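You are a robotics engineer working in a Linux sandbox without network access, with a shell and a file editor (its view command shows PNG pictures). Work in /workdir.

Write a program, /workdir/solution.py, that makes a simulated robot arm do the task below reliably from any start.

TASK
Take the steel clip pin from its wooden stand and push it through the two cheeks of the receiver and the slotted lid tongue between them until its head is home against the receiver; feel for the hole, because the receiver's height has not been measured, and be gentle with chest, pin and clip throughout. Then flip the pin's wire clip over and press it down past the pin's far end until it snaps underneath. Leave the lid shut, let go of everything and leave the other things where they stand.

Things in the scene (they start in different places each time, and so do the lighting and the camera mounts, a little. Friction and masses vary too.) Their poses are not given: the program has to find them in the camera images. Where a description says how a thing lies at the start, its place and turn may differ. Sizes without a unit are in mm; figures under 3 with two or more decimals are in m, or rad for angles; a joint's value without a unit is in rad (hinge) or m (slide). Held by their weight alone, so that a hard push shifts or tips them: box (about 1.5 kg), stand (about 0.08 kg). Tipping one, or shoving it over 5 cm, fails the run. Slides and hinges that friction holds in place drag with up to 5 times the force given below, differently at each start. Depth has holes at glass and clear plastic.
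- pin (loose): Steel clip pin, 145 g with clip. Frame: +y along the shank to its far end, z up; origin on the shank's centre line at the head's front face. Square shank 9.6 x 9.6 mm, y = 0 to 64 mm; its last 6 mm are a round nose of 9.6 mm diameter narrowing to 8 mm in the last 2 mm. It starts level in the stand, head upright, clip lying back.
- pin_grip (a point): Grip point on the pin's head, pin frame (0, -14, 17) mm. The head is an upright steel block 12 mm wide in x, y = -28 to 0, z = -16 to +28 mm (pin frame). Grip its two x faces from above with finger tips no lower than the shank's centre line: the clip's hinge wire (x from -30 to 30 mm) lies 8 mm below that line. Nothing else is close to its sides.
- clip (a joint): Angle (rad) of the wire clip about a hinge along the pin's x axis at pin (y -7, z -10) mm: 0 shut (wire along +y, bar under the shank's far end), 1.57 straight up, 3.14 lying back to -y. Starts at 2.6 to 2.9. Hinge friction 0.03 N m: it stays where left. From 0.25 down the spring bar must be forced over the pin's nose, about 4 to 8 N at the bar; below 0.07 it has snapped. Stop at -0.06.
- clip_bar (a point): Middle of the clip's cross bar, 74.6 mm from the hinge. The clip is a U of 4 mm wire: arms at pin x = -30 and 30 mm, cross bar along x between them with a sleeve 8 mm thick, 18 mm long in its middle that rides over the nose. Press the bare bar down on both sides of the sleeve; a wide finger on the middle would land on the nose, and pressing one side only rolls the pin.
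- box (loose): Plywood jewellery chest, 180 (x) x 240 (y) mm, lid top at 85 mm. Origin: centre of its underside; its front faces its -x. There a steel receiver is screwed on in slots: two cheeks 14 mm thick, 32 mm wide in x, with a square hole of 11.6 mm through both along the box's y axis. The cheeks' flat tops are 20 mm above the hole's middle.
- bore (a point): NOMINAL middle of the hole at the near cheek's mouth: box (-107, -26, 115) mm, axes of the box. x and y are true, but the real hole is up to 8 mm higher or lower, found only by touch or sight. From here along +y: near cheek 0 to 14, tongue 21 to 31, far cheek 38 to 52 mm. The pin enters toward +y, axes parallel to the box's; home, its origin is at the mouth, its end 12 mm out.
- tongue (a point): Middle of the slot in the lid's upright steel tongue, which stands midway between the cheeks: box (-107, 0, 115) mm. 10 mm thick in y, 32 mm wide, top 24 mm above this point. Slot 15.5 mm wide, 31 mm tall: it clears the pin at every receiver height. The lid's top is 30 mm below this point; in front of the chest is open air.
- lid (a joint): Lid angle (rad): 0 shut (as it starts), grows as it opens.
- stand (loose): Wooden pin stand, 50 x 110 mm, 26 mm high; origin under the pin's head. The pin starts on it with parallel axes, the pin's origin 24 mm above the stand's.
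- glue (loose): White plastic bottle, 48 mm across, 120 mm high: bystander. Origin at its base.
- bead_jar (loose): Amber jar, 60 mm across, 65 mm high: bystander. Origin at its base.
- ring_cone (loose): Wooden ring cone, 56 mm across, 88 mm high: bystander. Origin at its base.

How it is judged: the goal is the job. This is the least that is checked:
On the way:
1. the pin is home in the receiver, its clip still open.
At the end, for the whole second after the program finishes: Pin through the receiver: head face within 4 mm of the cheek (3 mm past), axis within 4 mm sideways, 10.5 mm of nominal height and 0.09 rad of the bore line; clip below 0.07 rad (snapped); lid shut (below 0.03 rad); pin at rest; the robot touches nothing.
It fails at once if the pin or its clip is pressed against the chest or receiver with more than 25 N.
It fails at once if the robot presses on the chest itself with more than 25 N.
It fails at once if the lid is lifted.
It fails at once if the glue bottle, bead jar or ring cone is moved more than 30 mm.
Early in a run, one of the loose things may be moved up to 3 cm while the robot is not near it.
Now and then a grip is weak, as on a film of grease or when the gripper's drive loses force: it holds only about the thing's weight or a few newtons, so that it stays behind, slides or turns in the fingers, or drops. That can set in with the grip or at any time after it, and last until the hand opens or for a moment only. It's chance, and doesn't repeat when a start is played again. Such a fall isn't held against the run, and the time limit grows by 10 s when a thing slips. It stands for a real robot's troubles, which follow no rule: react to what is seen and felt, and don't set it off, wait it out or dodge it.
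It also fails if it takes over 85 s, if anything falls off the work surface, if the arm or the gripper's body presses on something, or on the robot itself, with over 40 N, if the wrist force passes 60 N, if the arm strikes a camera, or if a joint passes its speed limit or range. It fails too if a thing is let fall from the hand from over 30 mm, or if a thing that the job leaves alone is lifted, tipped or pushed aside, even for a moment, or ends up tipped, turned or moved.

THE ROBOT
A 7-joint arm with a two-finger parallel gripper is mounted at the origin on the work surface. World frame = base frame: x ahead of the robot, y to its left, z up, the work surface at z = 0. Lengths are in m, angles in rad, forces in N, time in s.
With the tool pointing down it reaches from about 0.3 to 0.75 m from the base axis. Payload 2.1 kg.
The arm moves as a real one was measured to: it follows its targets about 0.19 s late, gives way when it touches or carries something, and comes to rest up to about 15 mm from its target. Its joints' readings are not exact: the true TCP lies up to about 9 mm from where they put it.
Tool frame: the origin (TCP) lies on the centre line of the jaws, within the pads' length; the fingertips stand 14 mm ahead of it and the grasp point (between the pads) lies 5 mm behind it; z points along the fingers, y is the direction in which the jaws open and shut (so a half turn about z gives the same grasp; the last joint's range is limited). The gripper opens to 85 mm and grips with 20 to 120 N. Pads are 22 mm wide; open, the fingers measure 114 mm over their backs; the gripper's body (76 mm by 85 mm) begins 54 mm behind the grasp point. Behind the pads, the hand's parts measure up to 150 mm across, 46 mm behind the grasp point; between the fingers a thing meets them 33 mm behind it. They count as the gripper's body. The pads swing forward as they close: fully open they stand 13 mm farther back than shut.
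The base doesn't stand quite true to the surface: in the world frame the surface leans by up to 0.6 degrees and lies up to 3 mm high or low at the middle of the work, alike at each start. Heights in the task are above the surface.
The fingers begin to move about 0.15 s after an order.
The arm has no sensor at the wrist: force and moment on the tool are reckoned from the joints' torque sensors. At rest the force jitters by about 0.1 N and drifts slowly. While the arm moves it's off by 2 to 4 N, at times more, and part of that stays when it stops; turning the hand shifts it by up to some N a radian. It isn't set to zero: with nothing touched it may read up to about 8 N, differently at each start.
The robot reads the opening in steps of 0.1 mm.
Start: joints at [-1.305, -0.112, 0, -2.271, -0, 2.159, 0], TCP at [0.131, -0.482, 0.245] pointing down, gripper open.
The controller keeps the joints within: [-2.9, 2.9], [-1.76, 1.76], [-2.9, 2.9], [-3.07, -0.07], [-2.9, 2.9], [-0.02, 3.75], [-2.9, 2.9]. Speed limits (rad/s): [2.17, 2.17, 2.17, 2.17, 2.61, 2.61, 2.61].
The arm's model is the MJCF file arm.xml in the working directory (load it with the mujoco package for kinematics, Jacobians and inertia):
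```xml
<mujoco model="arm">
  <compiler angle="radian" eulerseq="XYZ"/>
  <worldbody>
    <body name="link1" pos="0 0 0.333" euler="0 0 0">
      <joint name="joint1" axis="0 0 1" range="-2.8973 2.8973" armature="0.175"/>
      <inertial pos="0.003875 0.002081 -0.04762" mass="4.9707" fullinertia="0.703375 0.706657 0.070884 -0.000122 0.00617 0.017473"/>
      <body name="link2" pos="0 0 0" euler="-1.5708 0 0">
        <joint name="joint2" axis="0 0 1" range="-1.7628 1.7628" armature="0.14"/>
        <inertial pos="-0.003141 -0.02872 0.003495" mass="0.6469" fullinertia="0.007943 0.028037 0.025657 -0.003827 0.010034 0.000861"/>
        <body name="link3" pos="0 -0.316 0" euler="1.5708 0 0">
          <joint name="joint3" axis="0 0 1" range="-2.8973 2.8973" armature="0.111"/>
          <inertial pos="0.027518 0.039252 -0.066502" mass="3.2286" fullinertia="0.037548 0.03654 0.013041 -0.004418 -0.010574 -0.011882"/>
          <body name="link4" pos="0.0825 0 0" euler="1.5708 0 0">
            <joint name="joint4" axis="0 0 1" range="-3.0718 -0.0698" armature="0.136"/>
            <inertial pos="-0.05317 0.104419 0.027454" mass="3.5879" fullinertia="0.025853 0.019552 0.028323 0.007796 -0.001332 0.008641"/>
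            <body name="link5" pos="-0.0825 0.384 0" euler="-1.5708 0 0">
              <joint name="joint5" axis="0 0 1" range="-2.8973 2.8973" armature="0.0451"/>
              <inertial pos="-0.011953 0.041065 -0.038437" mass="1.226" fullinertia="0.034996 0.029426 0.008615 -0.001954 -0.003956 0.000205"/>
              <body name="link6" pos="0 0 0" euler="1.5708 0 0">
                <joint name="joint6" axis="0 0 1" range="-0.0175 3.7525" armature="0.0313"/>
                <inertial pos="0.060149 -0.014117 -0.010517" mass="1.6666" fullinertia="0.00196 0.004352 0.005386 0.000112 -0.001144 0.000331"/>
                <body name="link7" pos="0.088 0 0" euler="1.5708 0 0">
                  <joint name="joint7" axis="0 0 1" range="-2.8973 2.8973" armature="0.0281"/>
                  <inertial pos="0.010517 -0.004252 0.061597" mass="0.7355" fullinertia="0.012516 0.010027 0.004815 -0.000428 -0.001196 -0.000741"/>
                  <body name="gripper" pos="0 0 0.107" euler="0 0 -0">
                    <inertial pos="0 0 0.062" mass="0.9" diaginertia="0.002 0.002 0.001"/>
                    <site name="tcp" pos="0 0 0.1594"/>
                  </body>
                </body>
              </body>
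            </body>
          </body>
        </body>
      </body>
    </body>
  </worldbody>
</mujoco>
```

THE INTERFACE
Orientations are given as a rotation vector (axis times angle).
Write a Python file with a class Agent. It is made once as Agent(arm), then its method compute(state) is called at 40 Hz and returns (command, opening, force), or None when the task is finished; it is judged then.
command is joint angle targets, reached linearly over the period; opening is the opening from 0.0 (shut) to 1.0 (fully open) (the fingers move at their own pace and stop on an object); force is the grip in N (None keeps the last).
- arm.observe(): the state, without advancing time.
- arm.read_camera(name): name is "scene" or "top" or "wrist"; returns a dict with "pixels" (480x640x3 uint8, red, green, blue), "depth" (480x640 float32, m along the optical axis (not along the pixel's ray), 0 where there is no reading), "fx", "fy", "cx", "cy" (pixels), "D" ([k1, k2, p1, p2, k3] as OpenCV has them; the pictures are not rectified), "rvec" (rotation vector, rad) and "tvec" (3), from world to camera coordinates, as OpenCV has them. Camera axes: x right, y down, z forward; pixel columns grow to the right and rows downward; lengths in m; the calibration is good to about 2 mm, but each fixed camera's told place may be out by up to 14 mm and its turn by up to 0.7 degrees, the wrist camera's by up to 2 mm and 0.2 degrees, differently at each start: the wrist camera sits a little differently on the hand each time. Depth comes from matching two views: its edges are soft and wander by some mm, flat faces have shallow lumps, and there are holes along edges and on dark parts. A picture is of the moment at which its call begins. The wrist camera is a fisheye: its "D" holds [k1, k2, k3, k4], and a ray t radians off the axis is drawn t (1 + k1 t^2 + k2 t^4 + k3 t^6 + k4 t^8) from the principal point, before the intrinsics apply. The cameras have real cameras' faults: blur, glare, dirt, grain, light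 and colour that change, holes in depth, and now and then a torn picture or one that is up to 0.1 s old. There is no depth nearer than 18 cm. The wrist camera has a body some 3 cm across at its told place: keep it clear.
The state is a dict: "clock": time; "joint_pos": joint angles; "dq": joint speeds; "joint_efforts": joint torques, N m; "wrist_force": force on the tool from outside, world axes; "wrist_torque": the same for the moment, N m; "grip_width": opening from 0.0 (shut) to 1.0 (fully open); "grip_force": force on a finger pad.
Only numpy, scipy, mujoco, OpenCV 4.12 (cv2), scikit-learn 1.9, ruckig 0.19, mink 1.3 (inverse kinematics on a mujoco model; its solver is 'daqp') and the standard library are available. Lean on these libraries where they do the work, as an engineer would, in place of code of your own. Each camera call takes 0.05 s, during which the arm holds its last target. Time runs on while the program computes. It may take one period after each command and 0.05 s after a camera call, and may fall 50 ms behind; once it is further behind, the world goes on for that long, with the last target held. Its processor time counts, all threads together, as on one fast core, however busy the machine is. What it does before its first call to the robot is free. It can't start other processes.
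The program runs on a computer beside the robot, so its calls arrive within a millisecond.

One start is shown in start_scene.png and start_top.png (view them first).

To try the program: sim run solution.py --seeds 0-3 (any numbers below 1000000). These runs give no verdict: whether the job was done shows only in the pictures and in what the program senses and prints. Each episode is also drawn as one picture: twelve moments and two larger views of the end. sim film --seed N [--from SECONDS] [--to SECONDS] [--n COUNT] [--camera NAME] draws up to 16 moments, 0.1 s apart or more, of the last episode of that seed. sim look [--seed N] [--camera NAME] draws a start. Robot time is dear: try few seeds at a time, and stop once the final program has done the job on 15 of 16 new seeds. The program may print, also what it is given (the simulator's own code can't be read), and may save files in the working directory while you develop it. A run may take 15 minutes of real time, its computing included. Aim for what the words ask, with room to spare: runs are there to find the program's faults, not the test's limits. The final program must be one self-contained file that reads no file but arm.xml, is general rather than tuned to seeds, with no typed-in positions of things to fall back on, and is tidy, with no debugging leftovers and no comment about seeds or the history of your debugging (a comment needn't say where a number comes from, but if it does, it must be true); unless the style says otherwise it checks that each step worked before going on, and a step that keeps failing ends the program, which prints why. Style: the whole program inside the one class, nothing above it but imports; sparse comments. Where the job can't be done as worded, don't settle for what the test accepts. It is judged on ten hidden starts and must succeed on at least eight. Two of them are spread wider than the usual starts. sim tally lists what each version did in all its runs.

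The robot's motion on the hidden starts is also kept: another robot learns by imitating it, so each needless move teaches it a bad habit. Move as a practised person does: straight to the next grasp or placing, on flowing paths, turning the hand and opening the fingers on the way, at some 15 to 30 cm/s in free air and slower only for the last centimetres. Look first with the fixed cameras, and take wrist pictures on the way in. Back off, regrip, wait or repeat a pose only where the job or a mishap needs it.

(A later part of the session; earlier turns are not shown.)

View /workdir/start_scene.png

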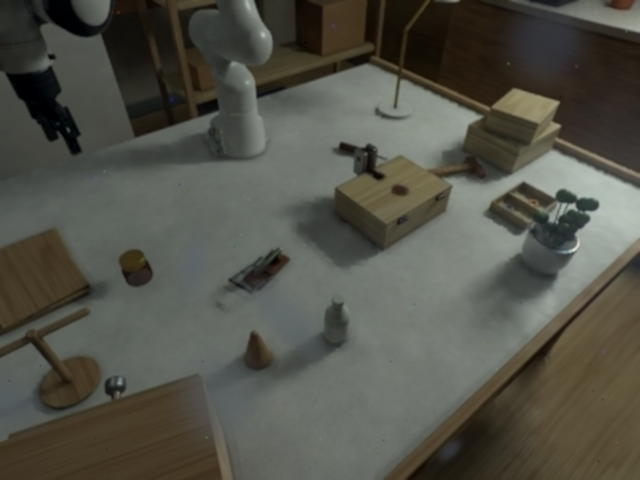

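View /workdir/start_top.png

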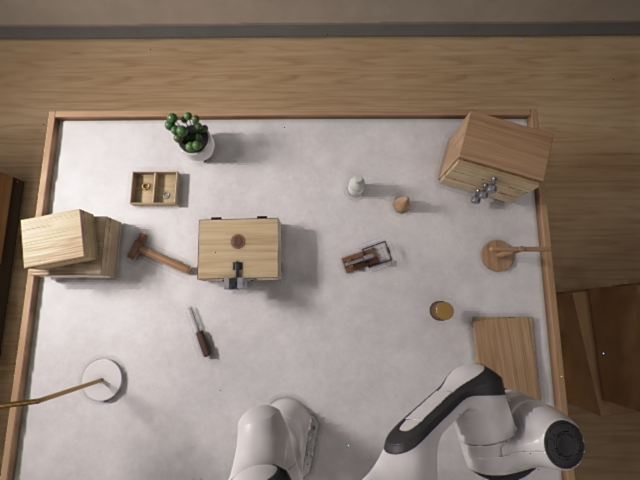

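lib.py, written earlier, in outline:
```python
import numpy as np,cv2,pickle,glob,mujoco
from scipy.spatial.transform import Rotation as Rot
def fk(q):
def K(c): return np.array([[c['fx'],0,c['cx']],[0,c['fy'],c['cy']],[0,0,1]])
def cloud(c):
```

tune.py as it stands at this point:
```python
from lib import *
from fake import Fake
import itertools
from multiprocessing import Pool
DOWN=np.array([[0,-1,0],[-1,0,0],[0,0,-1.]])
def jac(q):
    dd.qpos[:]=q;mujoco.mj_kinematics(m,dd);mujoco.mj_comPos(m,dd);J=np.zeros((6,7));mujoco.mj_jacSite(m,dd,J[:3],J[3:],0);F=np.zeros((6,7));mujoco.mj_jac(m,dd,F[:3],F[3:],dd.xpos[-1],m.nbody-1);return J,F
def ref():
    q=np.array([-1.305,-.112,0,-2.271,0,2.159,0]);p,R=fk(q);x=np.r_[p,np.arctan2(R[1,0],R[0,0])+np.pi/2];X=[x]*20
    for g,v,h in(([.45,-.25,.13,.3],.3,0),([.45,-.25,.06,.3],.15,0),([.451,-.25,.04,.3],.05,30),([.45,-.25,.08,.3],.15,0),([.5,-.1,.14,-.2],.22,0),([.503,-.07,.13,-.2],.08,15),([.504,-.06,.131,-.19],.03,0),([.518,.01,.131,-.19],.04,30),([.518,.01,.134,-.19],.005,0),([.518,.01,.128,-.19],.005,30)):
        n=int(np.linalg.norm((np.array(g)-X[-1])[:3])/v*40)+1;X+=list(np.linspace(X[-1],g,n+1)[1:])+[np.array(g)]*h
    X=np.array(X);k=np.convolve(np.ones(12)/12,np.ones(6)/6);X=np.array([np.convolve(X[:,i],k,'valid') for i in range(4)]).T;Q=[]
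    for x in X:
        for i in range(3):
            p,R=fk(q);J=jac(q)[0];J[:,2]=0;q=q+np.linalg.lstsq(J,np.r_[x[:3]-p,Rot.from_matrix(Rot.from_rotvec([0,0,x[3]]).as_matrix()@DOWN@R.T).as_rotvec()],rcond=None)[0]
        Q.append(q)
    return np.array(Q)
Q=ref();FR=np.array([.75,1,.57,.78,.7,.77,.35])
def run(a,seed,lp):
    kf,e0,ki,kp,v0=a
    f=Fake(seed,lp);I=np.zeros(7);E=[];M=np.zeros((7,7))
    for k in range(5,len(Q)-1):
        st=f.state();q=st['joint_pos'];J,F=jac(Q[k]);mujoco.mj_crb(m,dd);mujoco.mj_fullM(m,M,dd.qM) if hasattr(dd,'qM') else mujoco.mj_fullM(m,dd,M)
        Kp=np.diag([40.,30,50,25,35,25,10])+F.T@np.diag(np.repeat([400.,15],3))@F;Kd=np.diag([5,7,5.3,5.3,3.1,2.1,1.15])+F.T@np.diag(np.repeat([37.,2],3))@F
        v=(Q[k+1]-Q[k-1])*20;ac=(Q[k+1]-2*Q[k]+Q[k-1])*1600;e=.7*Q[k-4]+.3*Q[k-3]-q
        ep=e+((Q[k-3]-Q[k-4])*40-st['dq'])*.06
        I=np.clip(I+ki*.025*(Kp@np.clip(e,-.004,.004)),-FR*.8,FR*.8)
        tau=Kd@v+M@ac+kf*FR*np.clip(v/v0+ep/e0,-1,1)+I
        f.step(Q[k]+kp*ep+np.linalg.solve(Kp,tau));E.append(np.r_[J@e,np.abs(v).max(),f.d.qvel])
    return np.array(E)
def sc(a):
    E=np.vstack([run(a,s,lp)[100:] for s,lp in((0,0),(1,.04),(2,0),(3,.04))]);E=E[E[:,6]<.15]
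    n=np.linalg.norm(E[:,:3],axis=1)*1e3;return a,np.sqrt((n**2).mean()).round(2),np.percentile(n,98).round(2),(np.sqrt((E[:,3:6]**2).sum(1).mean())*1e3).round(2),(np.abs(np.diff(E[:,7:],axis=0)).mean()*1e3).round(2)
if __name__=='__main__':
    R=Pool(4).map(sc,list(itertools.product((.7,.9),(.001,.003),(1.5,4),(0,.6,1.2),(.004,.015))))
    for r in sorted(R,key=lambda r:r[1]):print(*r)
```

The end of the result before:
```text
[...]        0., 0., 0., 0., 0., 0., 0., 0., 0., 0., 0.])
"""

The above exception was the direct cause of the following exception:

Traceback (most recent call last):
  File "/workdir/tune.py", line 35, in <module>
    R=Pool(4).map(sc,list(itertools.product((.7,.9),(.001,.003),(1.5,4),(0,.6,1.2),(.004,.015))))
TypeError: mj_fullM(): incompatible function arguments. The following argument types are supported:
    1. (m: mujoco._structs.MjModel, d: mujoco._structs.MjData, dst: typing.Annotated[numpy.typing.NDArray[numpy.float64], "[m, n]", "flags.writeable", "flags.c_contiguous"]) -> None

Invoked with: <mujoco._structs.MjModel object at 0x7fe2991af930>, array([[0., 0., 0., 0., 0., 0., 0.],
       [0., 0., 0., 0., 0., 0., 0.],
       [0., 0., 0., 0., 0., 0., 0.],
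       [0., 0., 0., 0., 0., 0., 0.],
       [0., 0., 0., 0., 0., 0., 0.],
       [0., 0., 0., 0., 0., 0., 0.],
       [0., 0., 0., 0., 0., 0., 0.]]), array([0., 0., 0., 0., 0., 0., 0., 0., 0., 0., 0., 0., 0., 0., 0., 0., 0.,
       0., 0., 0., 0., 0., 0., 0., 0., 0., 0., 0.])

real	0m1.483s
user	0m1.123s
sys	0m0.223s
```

```bash
cd /workdir; sed -i "s/mujoco.mj_crb(m,dd);mujoco.mj_fullM(m,M,dd.qM) if hasattr(dd,'qM') else mujoco.mj_fullM(m,dd,M)/mujoco.mj_makeM(m,dd);mujoco.mj_fullM(m,dd,M)/" tune.py; time OMP_NUM_THREADS=1 python tune.py
```

```text
(0.9, 0.001, 4, 1.2, 0.004) 0.41 1.07 0.93 1.16
(0.9, 0.001, 1.5, 1.2, 0.004) 0.43 0.98 1.08 1.13
(0.9, 0.003, 4, 1.2, 0.004) 0.44 1.05 0.97 1.14
(0.9, 0.001, 4, 1.2, 0.015) 0.46 1.09 1.02 1.57
(0.9, 0.003, 1.5, 1.2, 0.004) 0.46 1.02 1.12 1.11
(0.9, 0.001, 1.5, 1.2, 0.015) 0.49 0.98 1.12 1.4
(0.9, 0.001, 4, 0.6, 0.004) 0.54 1.52 1.22 1.08
(0.9, 0.003, 4, 1.2, 0.015) 0.54 1.15 1.33 1.45
(0.9, 0.001, 1.5, 0.6, 0.004) 0.57 1.24 1.42 1.04
(0.9, 0.001, 4, 0.6, 0.015) 0.58 1.45 1.36 1.4
(0.9, 0.003, 1.5, 1.2, 0.015) 0.58 1.13 1.31 1.35
(0.9, 0.003, 1.5, 0.6, 0.004) 0.59 1.23 1.48 1.02
(0.9, 0.003, 4, 0.6, 0.004) 0.59 1.58 1.36 1.06
(0.9, 0.001, 1.5, 0.6, 0.015) 0.61 1.29 1.52 1.23
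(0.7, 0.001, 1.5, 1.2, 0.004) 0.65 1.32 2.16 1.06
(0.7, 0.003, 1.5, 1.2, 0.004) 0.65 1.31 2.18 1.05
(0.7, 0.001, 4, 1.2, 0.004) 0.67 1.6 2.05 1.13
(0.9, 0.003, 4, 0.6, 0.015) 0.68 1.59 1.64 1.27
(0.7, 0.001, 1.5, 1.2, 0.015) 0.69 1.35 2.18 1.13
(0.7, 0.001, 4, 1.2, 0.015) 0.69 1.67 2.07 1.25
(0.9, 0.003, 1.5, 0.6, 0.015) 0.71 1.35 1.68 1.11
(0.7, 0.003, 1.5, 1.2, 0.015) 0.72 1.35 2.22 1.09
(0.7, 0.003, 4, 1.2, 0.004) 0.72 1.65 2.27 1.12
(0.7, 0.003, 4, 1.2, 0.015) 0.76 1.61 2.38 1.23
(0.9, 0.001, 4, 0, 0.004) 0.84 2.56 1.86 1.09
(0.9, 0.001, 1.5, 0, 0.004) 0.85 1.96 2.18 0.98
(0.9, 0.001, 1.5, 0, 0.015) 0.87 1.85 2.31 1.1
(0.9, 0.001, 4, 0, 0.015) 0.87 2.27 2.12 1.39
(0.9, 0.003, 1.5, 0, 0.004) 0.88 2.01 2.32 0.98
(0.7, 0.001, 1.5, 0.6, 0.004) 0.9 1.79 2.83 0.95
(0.7, 0.001, 1.5, 0.6, 0.015) 0.91 1.76 2.84 0.98
(0.7, 0.003, 1.5, 0.6, 0.004) 0.94 1.91 2.82 0.92
(0.9, 0.003, 1.5, 0, 0.015) 0.95 2.09 2.39 1.01
(0.7, 0.003, 1.5, 0.6, 0.015) 0.96 1.88 2.79 0.92
(0.7, 0.001, 4, 0.6, 0.004) 0.98 2.24 3.02 1.03
(0.9, 0.003, 4, 0, 0.015) 0.98 2.61 2.47 1.25
(0.7, 0.001, 4, 0.6, 0.015) 0.99 2.23 2.99 1.14
(0.7, 0.003, 4, 0.6, 0.015) 1.03 2.25 3.35 1.03
(0.7, 0.003, 4, 0.6, 0.004) 1.04 2.34 3.37 1.0
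(0.9, 0.003, 4, 0, 0.004) 1.05 2.84 2.22 1.1
(0.7, 0.001, 1.5, 0, 0.015) 1.35 2.9 3.58 0.89
(0.7, 0.001, 1.5, 0, 0.004) 1.37 2.89 3.64 0.87
(0.7, 0.003, 1.5, 0, 0.004) 1.4 3.11 3.66 0.85
(0.7, 0.003, 1.5, 0, 0.015) 1.4 3.04 3.47 0.85
(0.7, 0.001, 4, 0, 0.004) 1.47 3.11 4.5 0.98
(0.7, 0.003, 4, 0, 0.004) 1.48 3.29 4.4 0.96
(0.7, 0.003, 4, 0, 0.015) 1.51 3.01 4.63 0.97
(0.7, 0.001, 4, 0, 0.015) 1.52 3.27 4.55 1.14

real	0m25.854s
user	1m36.623s
sys	0m0.213s
```

```bash
cd /workdir; python -c "
from lib import *
log,pics=pickle.load(open(glob.glob('d/ex*')[0],'rb'))
im=[]
for i in (1,2,5,8):
    c=pics[i];P=cloud(c)
    h=cv2.applyColorMap(np.clip((P[...,2]+.01)/(.07 if i<3 else .16)*255,0,255).astype('u1'),cv2.COLORMAP_TURBO);h[c['depth']==0]=0;im.append(cv2.resize(h,None,fx=1.5,fy=1.5))
cv2.imwrite('m.png',np.vstack([np.hstack(im[:2]),np.hstack(im[2:])]))
P=cloud(pics[1]);print((P[160:260:3,300:345:2,2]*1e3).round().astype(int))
im=[pickle.load(open(f,'rb')) for f in sorted(glob.glob('d/start*'))]
cv2.imwrite('p.png',np.vstack([np.hstack([cv2.resize(o['top']['pixels'][140:350,170:470,::-1],None,fx=1.6,fy=1.6) for o in im[i:i+4]]) for i in range(0,16,4)]))
"
```

View /workdir/m.png

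View /workdir/p.png

```text
[[  2   1   1   0   0   2   2   1   2   0   8   6  11   2   0   1   0   0
   -1  -1  -1   0  -1]
 [  0   8   7   7   9   8   8   7   8 323  28  29  27  10   8   8   7   8
    7   8   7   2  -1]
 [  1   8   8   8   8   7   8   7 323  24  29  28  28  13   8   8   6   7
    6   8   9   6   0]
 [  3   8   9   9   8   7   9   8 323  29  29  28  29  22   7   9   7   6
    9   8   7   6  -1]
 [  1   9   8   8  10  12  14  13 323  27  29  28  28 323   9   7   8   8
    9   6   8   6  -1]
 [  6   7   8   9 323  25  26  26 323  27  28  30  29  24  24  24  25  20
    8   7   8   5  -2]
 [  7   9   9   7  14  26  26  26  24  27  30  28  29  22  26  27  27  18
    6   8   9   4   0]
 [  6   8   8   9  17  26  26  26  23  27  28  28  27  23  26  25  26  17
    8   8   8   3  -1]
 [  6   9   8   9  10  12  12  13 323  28  29  28  29 323  23  24  21  10
    7   8   7   2   0]
 [  7   9   8   7  10   7   9   8 323  27  29  29  28  18   8   9   8  10
    8   8   9   2  -1]
 [  5   9   8   8   8   8   9   9 323  27  29  29  29  11   9   9  10   9
    9   7   8   2  -1]
 [  7   9   8   9   8   7 323 323 323  29  29  30  29  13   8 323   8   8
    7   7   8   3   0]
 [  7   9   7   8   9   7 323 323 323  29  31  28  28  17   8   8   6   9
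    9   7   7   0   0]
 [  7   7   9   9  10   9   8 323 323  29  31  29 323  10   8  10   9   8
    8   8   7   1   1]
 [  7   8   8   8   8   9   9   7 323  29  28  30 323  11   7   8   7   8
    9   9   6   0   0]
 [  8   6   8   7   8   9   7   8 323  28  28  30  27  10   9   8   8   8
    8   7   6   0   1]
 [  4   7   9   9   8   9   9 323  29  29  29  28  26   7   8   8   8   7
    8   8   5  -1   1]
 [  4  10   8   8   8   8   7 323  28  27  29  29  21   8   7   8   9   8
    8   7   4  -1   0]
 [  4   8   7   9   8   7   9 323  28  30  29  29 323   7   9   6   7   9
    8   8   4   1   1]
 [  7   9   8   7   8   9   8 323  29  29  29  30 323   9   8   8   7   8
    7   8   4  -1   1]
 [ 16  16  15  15  15  15 323 323  44  42  42  41  38  14  15  17  15  15
   15  14  10   9   7]
 [  9  12   9  11  10 323 323 323  51  52  52  52  49 323  11 323   9  11
   12  12   8  13  15]
 [  8   9  10   9  10 323 323 323  52  53  53  52  51 323  11  10   8   8
    8   7   0 323  18]
 [ 10   9   9   8  10 323 323 323  52  51  52  52  50 323  11   9   7   9
    8   9   1 323  17]
 [  9   8   8   8  10 323 323 323  52  53  52  53  47  12  10   9   7   8
    8   8   3 323  20]
 [  9  10   8   9 323 323 323 323  51  52  52  53  52  14   9   8   8   7
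    8   7   1 323  21]
 [  8   9   8   9 323 323 323  50  52  53  52  51  53  22   9   8   9   8
    8   4   0 323  23]
 [  7   9   7   9 323 323 323  52  52  52  53  51  52  27  10   8   9   9
    8   5  -1 323  23]
 [  9   9   8   9 323 323 323  53  53  53  53  53  48   9   9   8   9   9
    6   4  -1 323  27]
 [  9   9   8  10   9   9   9 323 323 323 323 323 323   9   8   9   8   7
    8   6   0 323  27]
 [  1   1   3   3   7   7   8   8   6   5   7   8   4   3   5   6   6   6
    5   4   2 323  27]
 [  1   1   2   2   0   0   0   0   2   0   2   0   1   0   0   0   1   1
    1   1 323 323  29]
 [  1   1   1  -1   0   1   2   2   2   2   1   0   0   0   1  -1   2   1
    0  -1 323 323  31]
 [  0   0   1   0   1   3   1   1   0  -1  -1   0   0   1   0   2   0   1
    2   0 323 323  31]]
```

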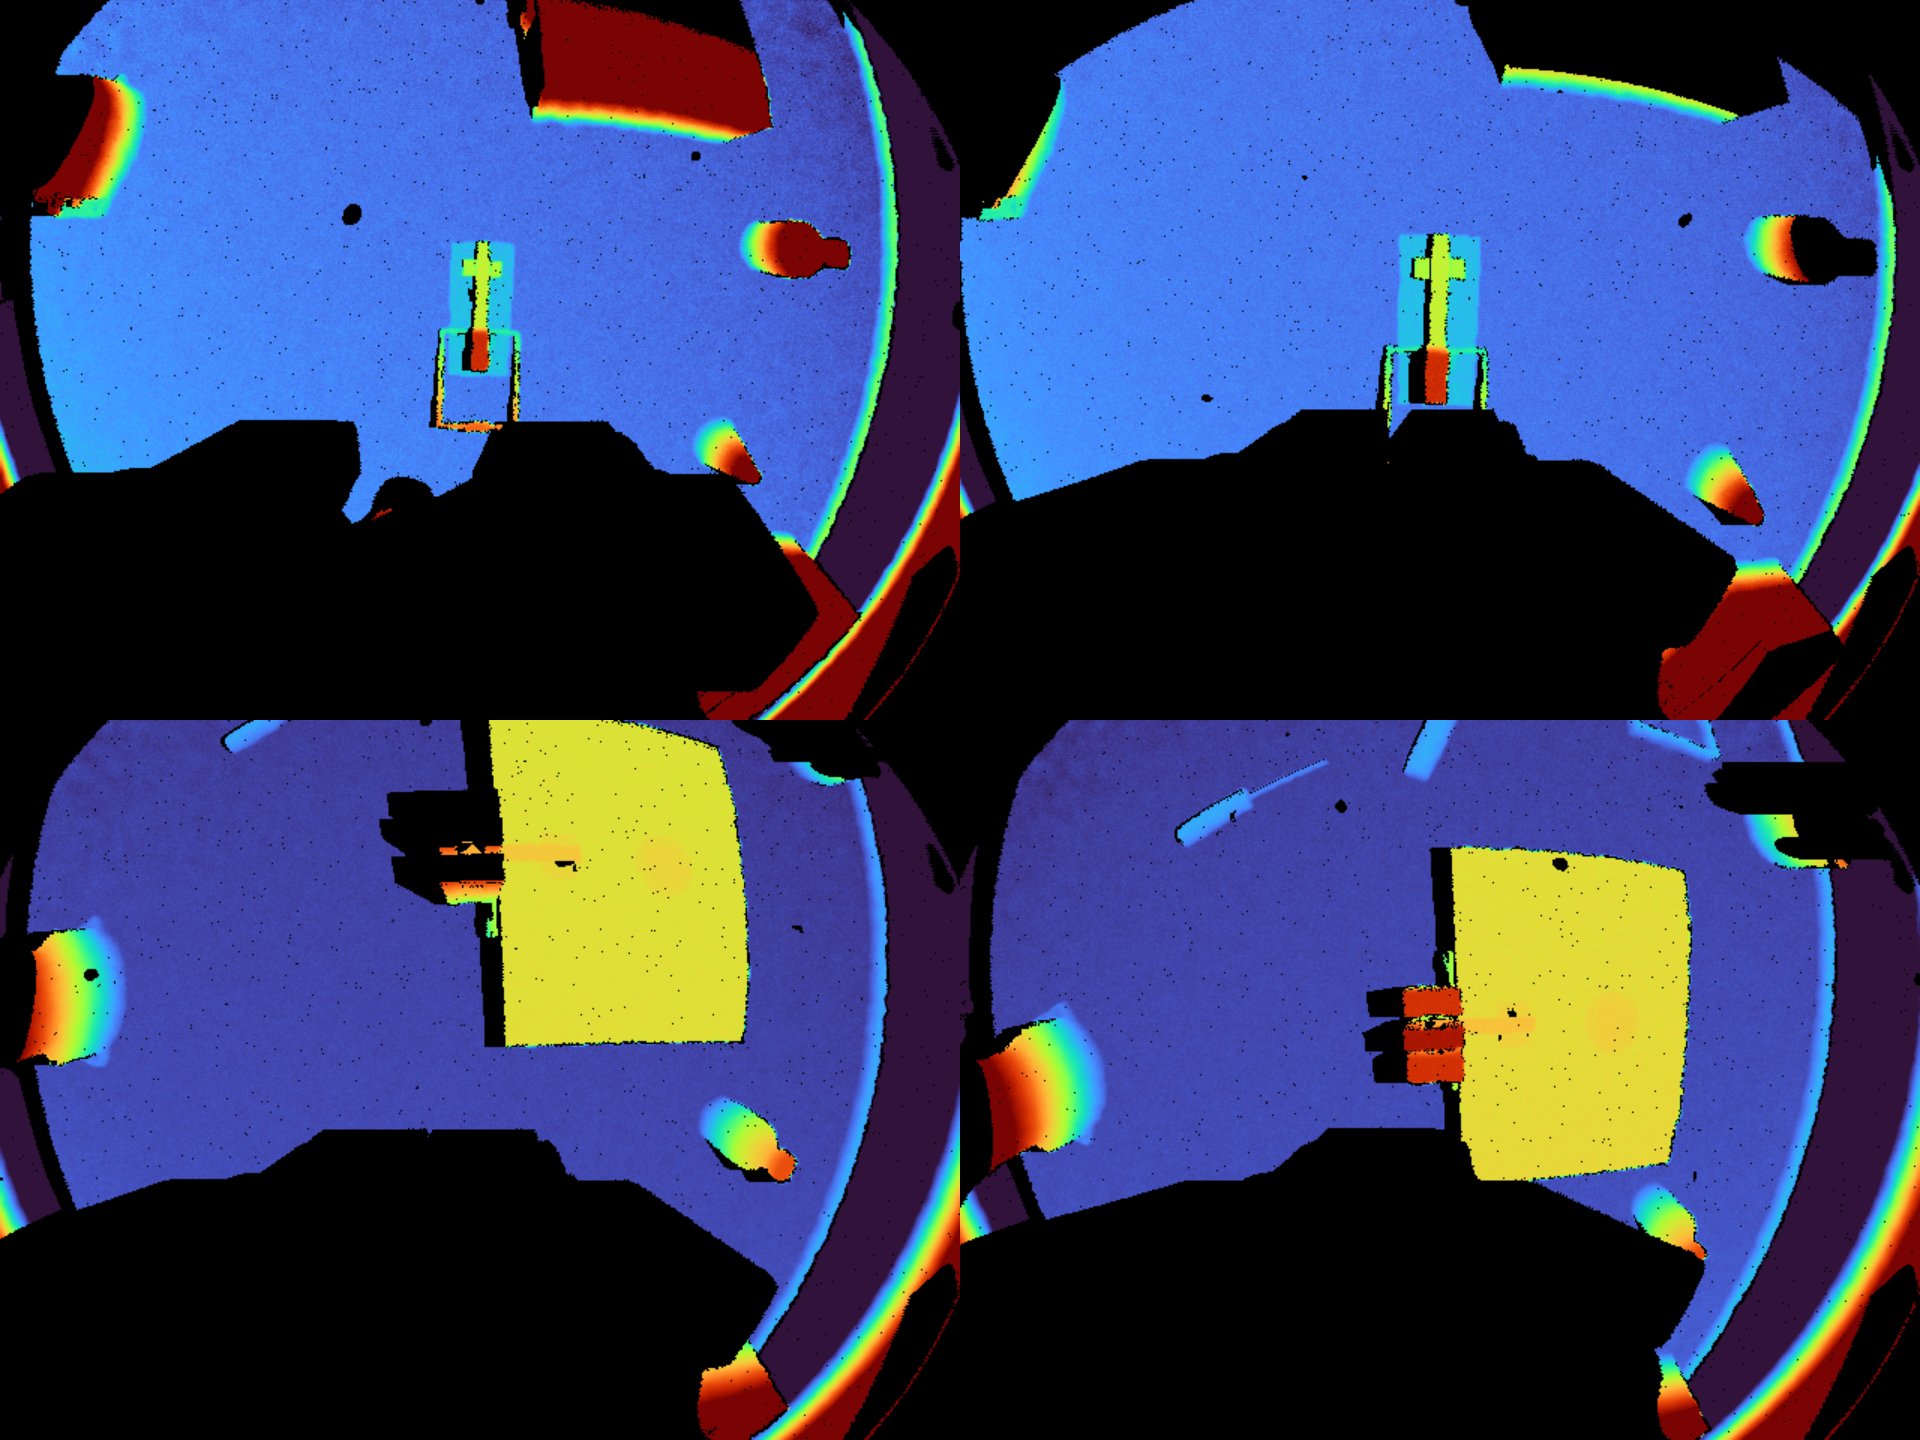

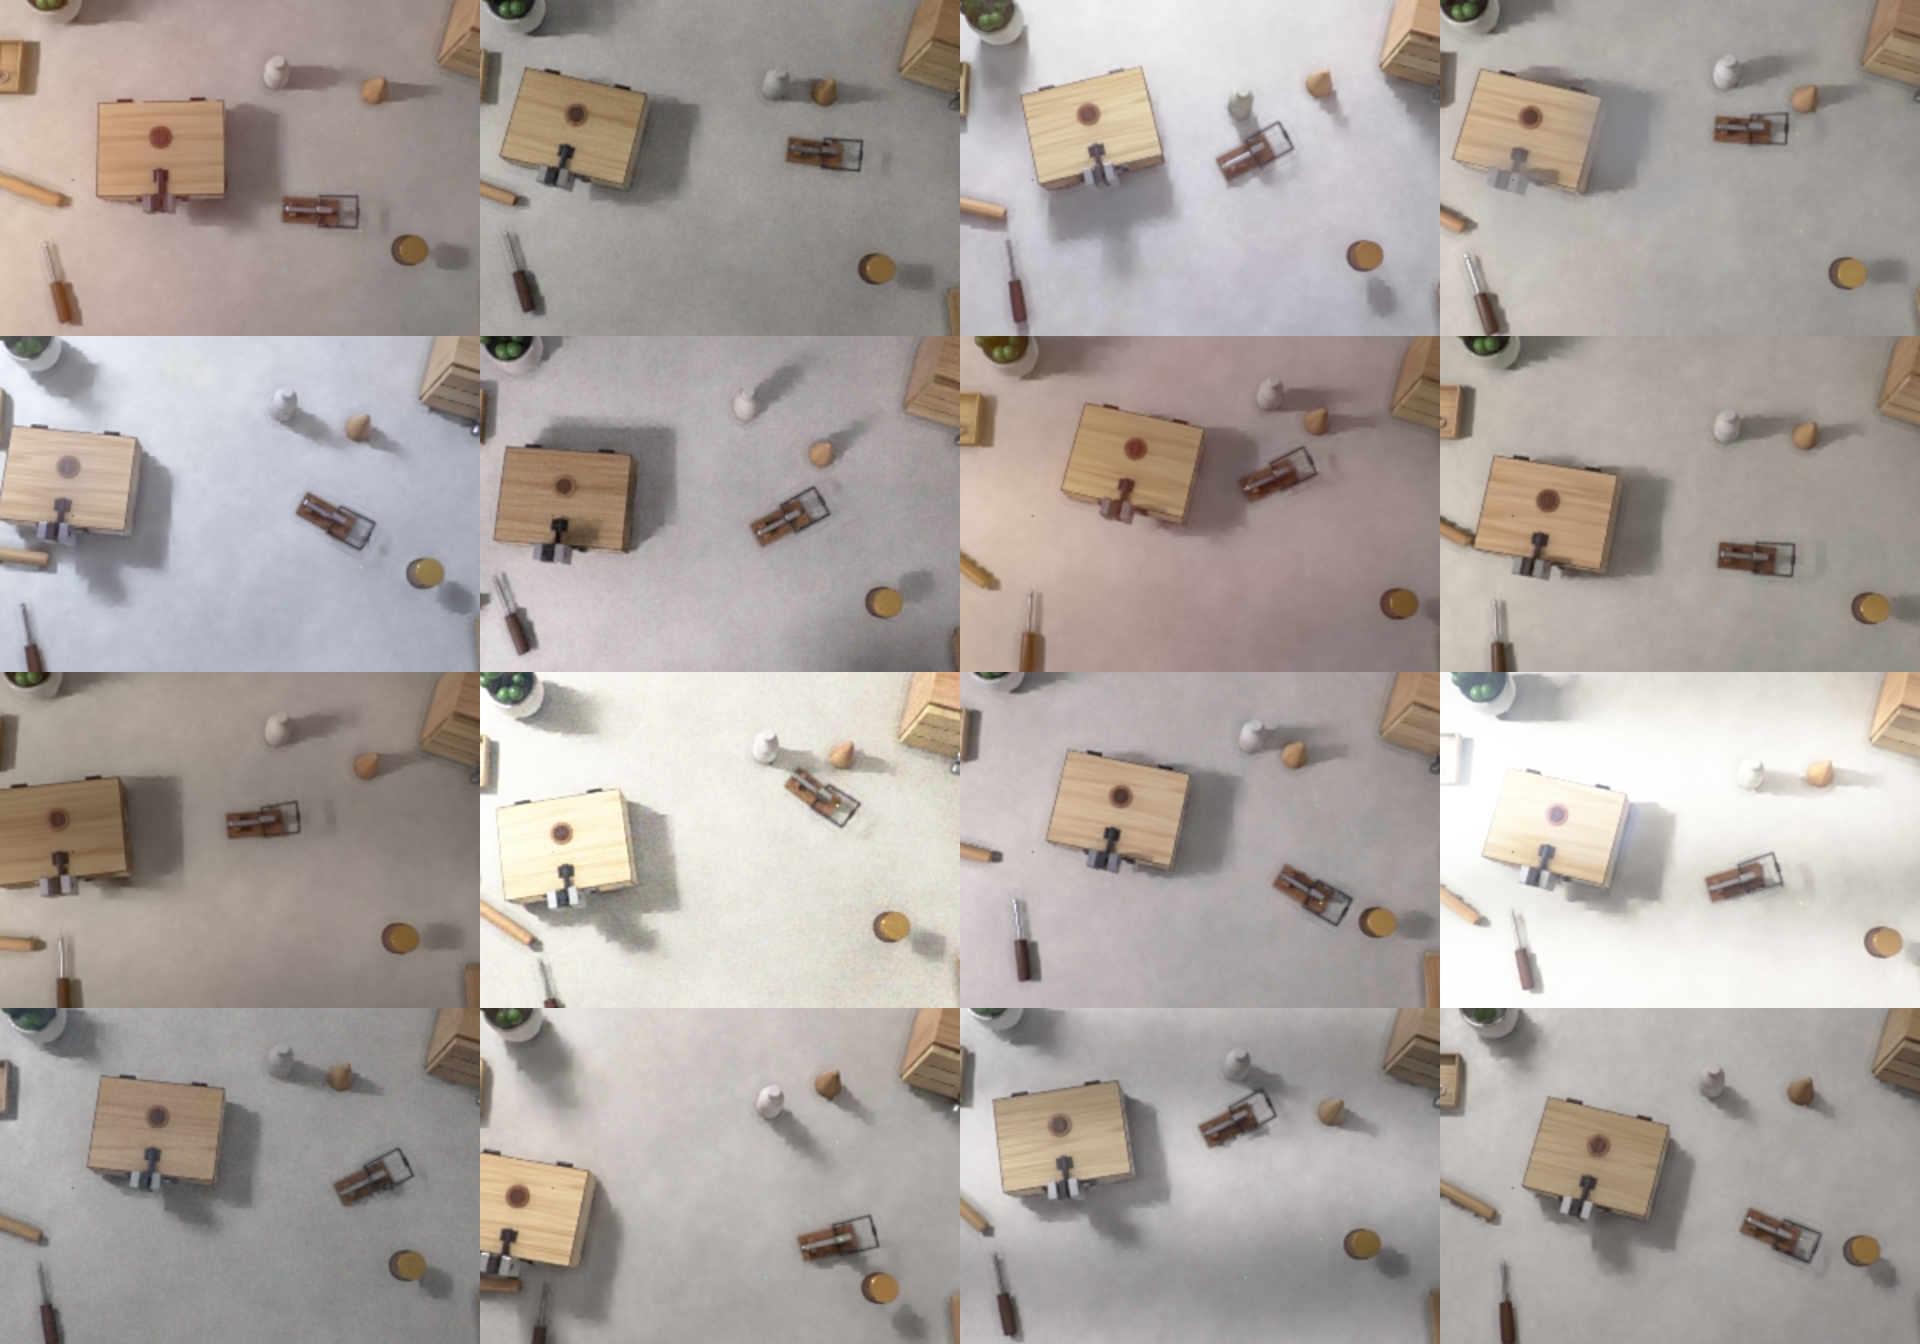

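```bash
cd /workdir; python -c "
from lib import *
im=[pickle.load(open(f,'rb')) for f in sorted(glob.glob('d/start*'))]
cv2.imwrite('p.png',np.vstack([np.hstack([o['wrist']['pixels'][:400,160:,::-1] for o in im[i:i+4]]) for i in range(0,16,4)]))
"
```

View /workdir/p.png

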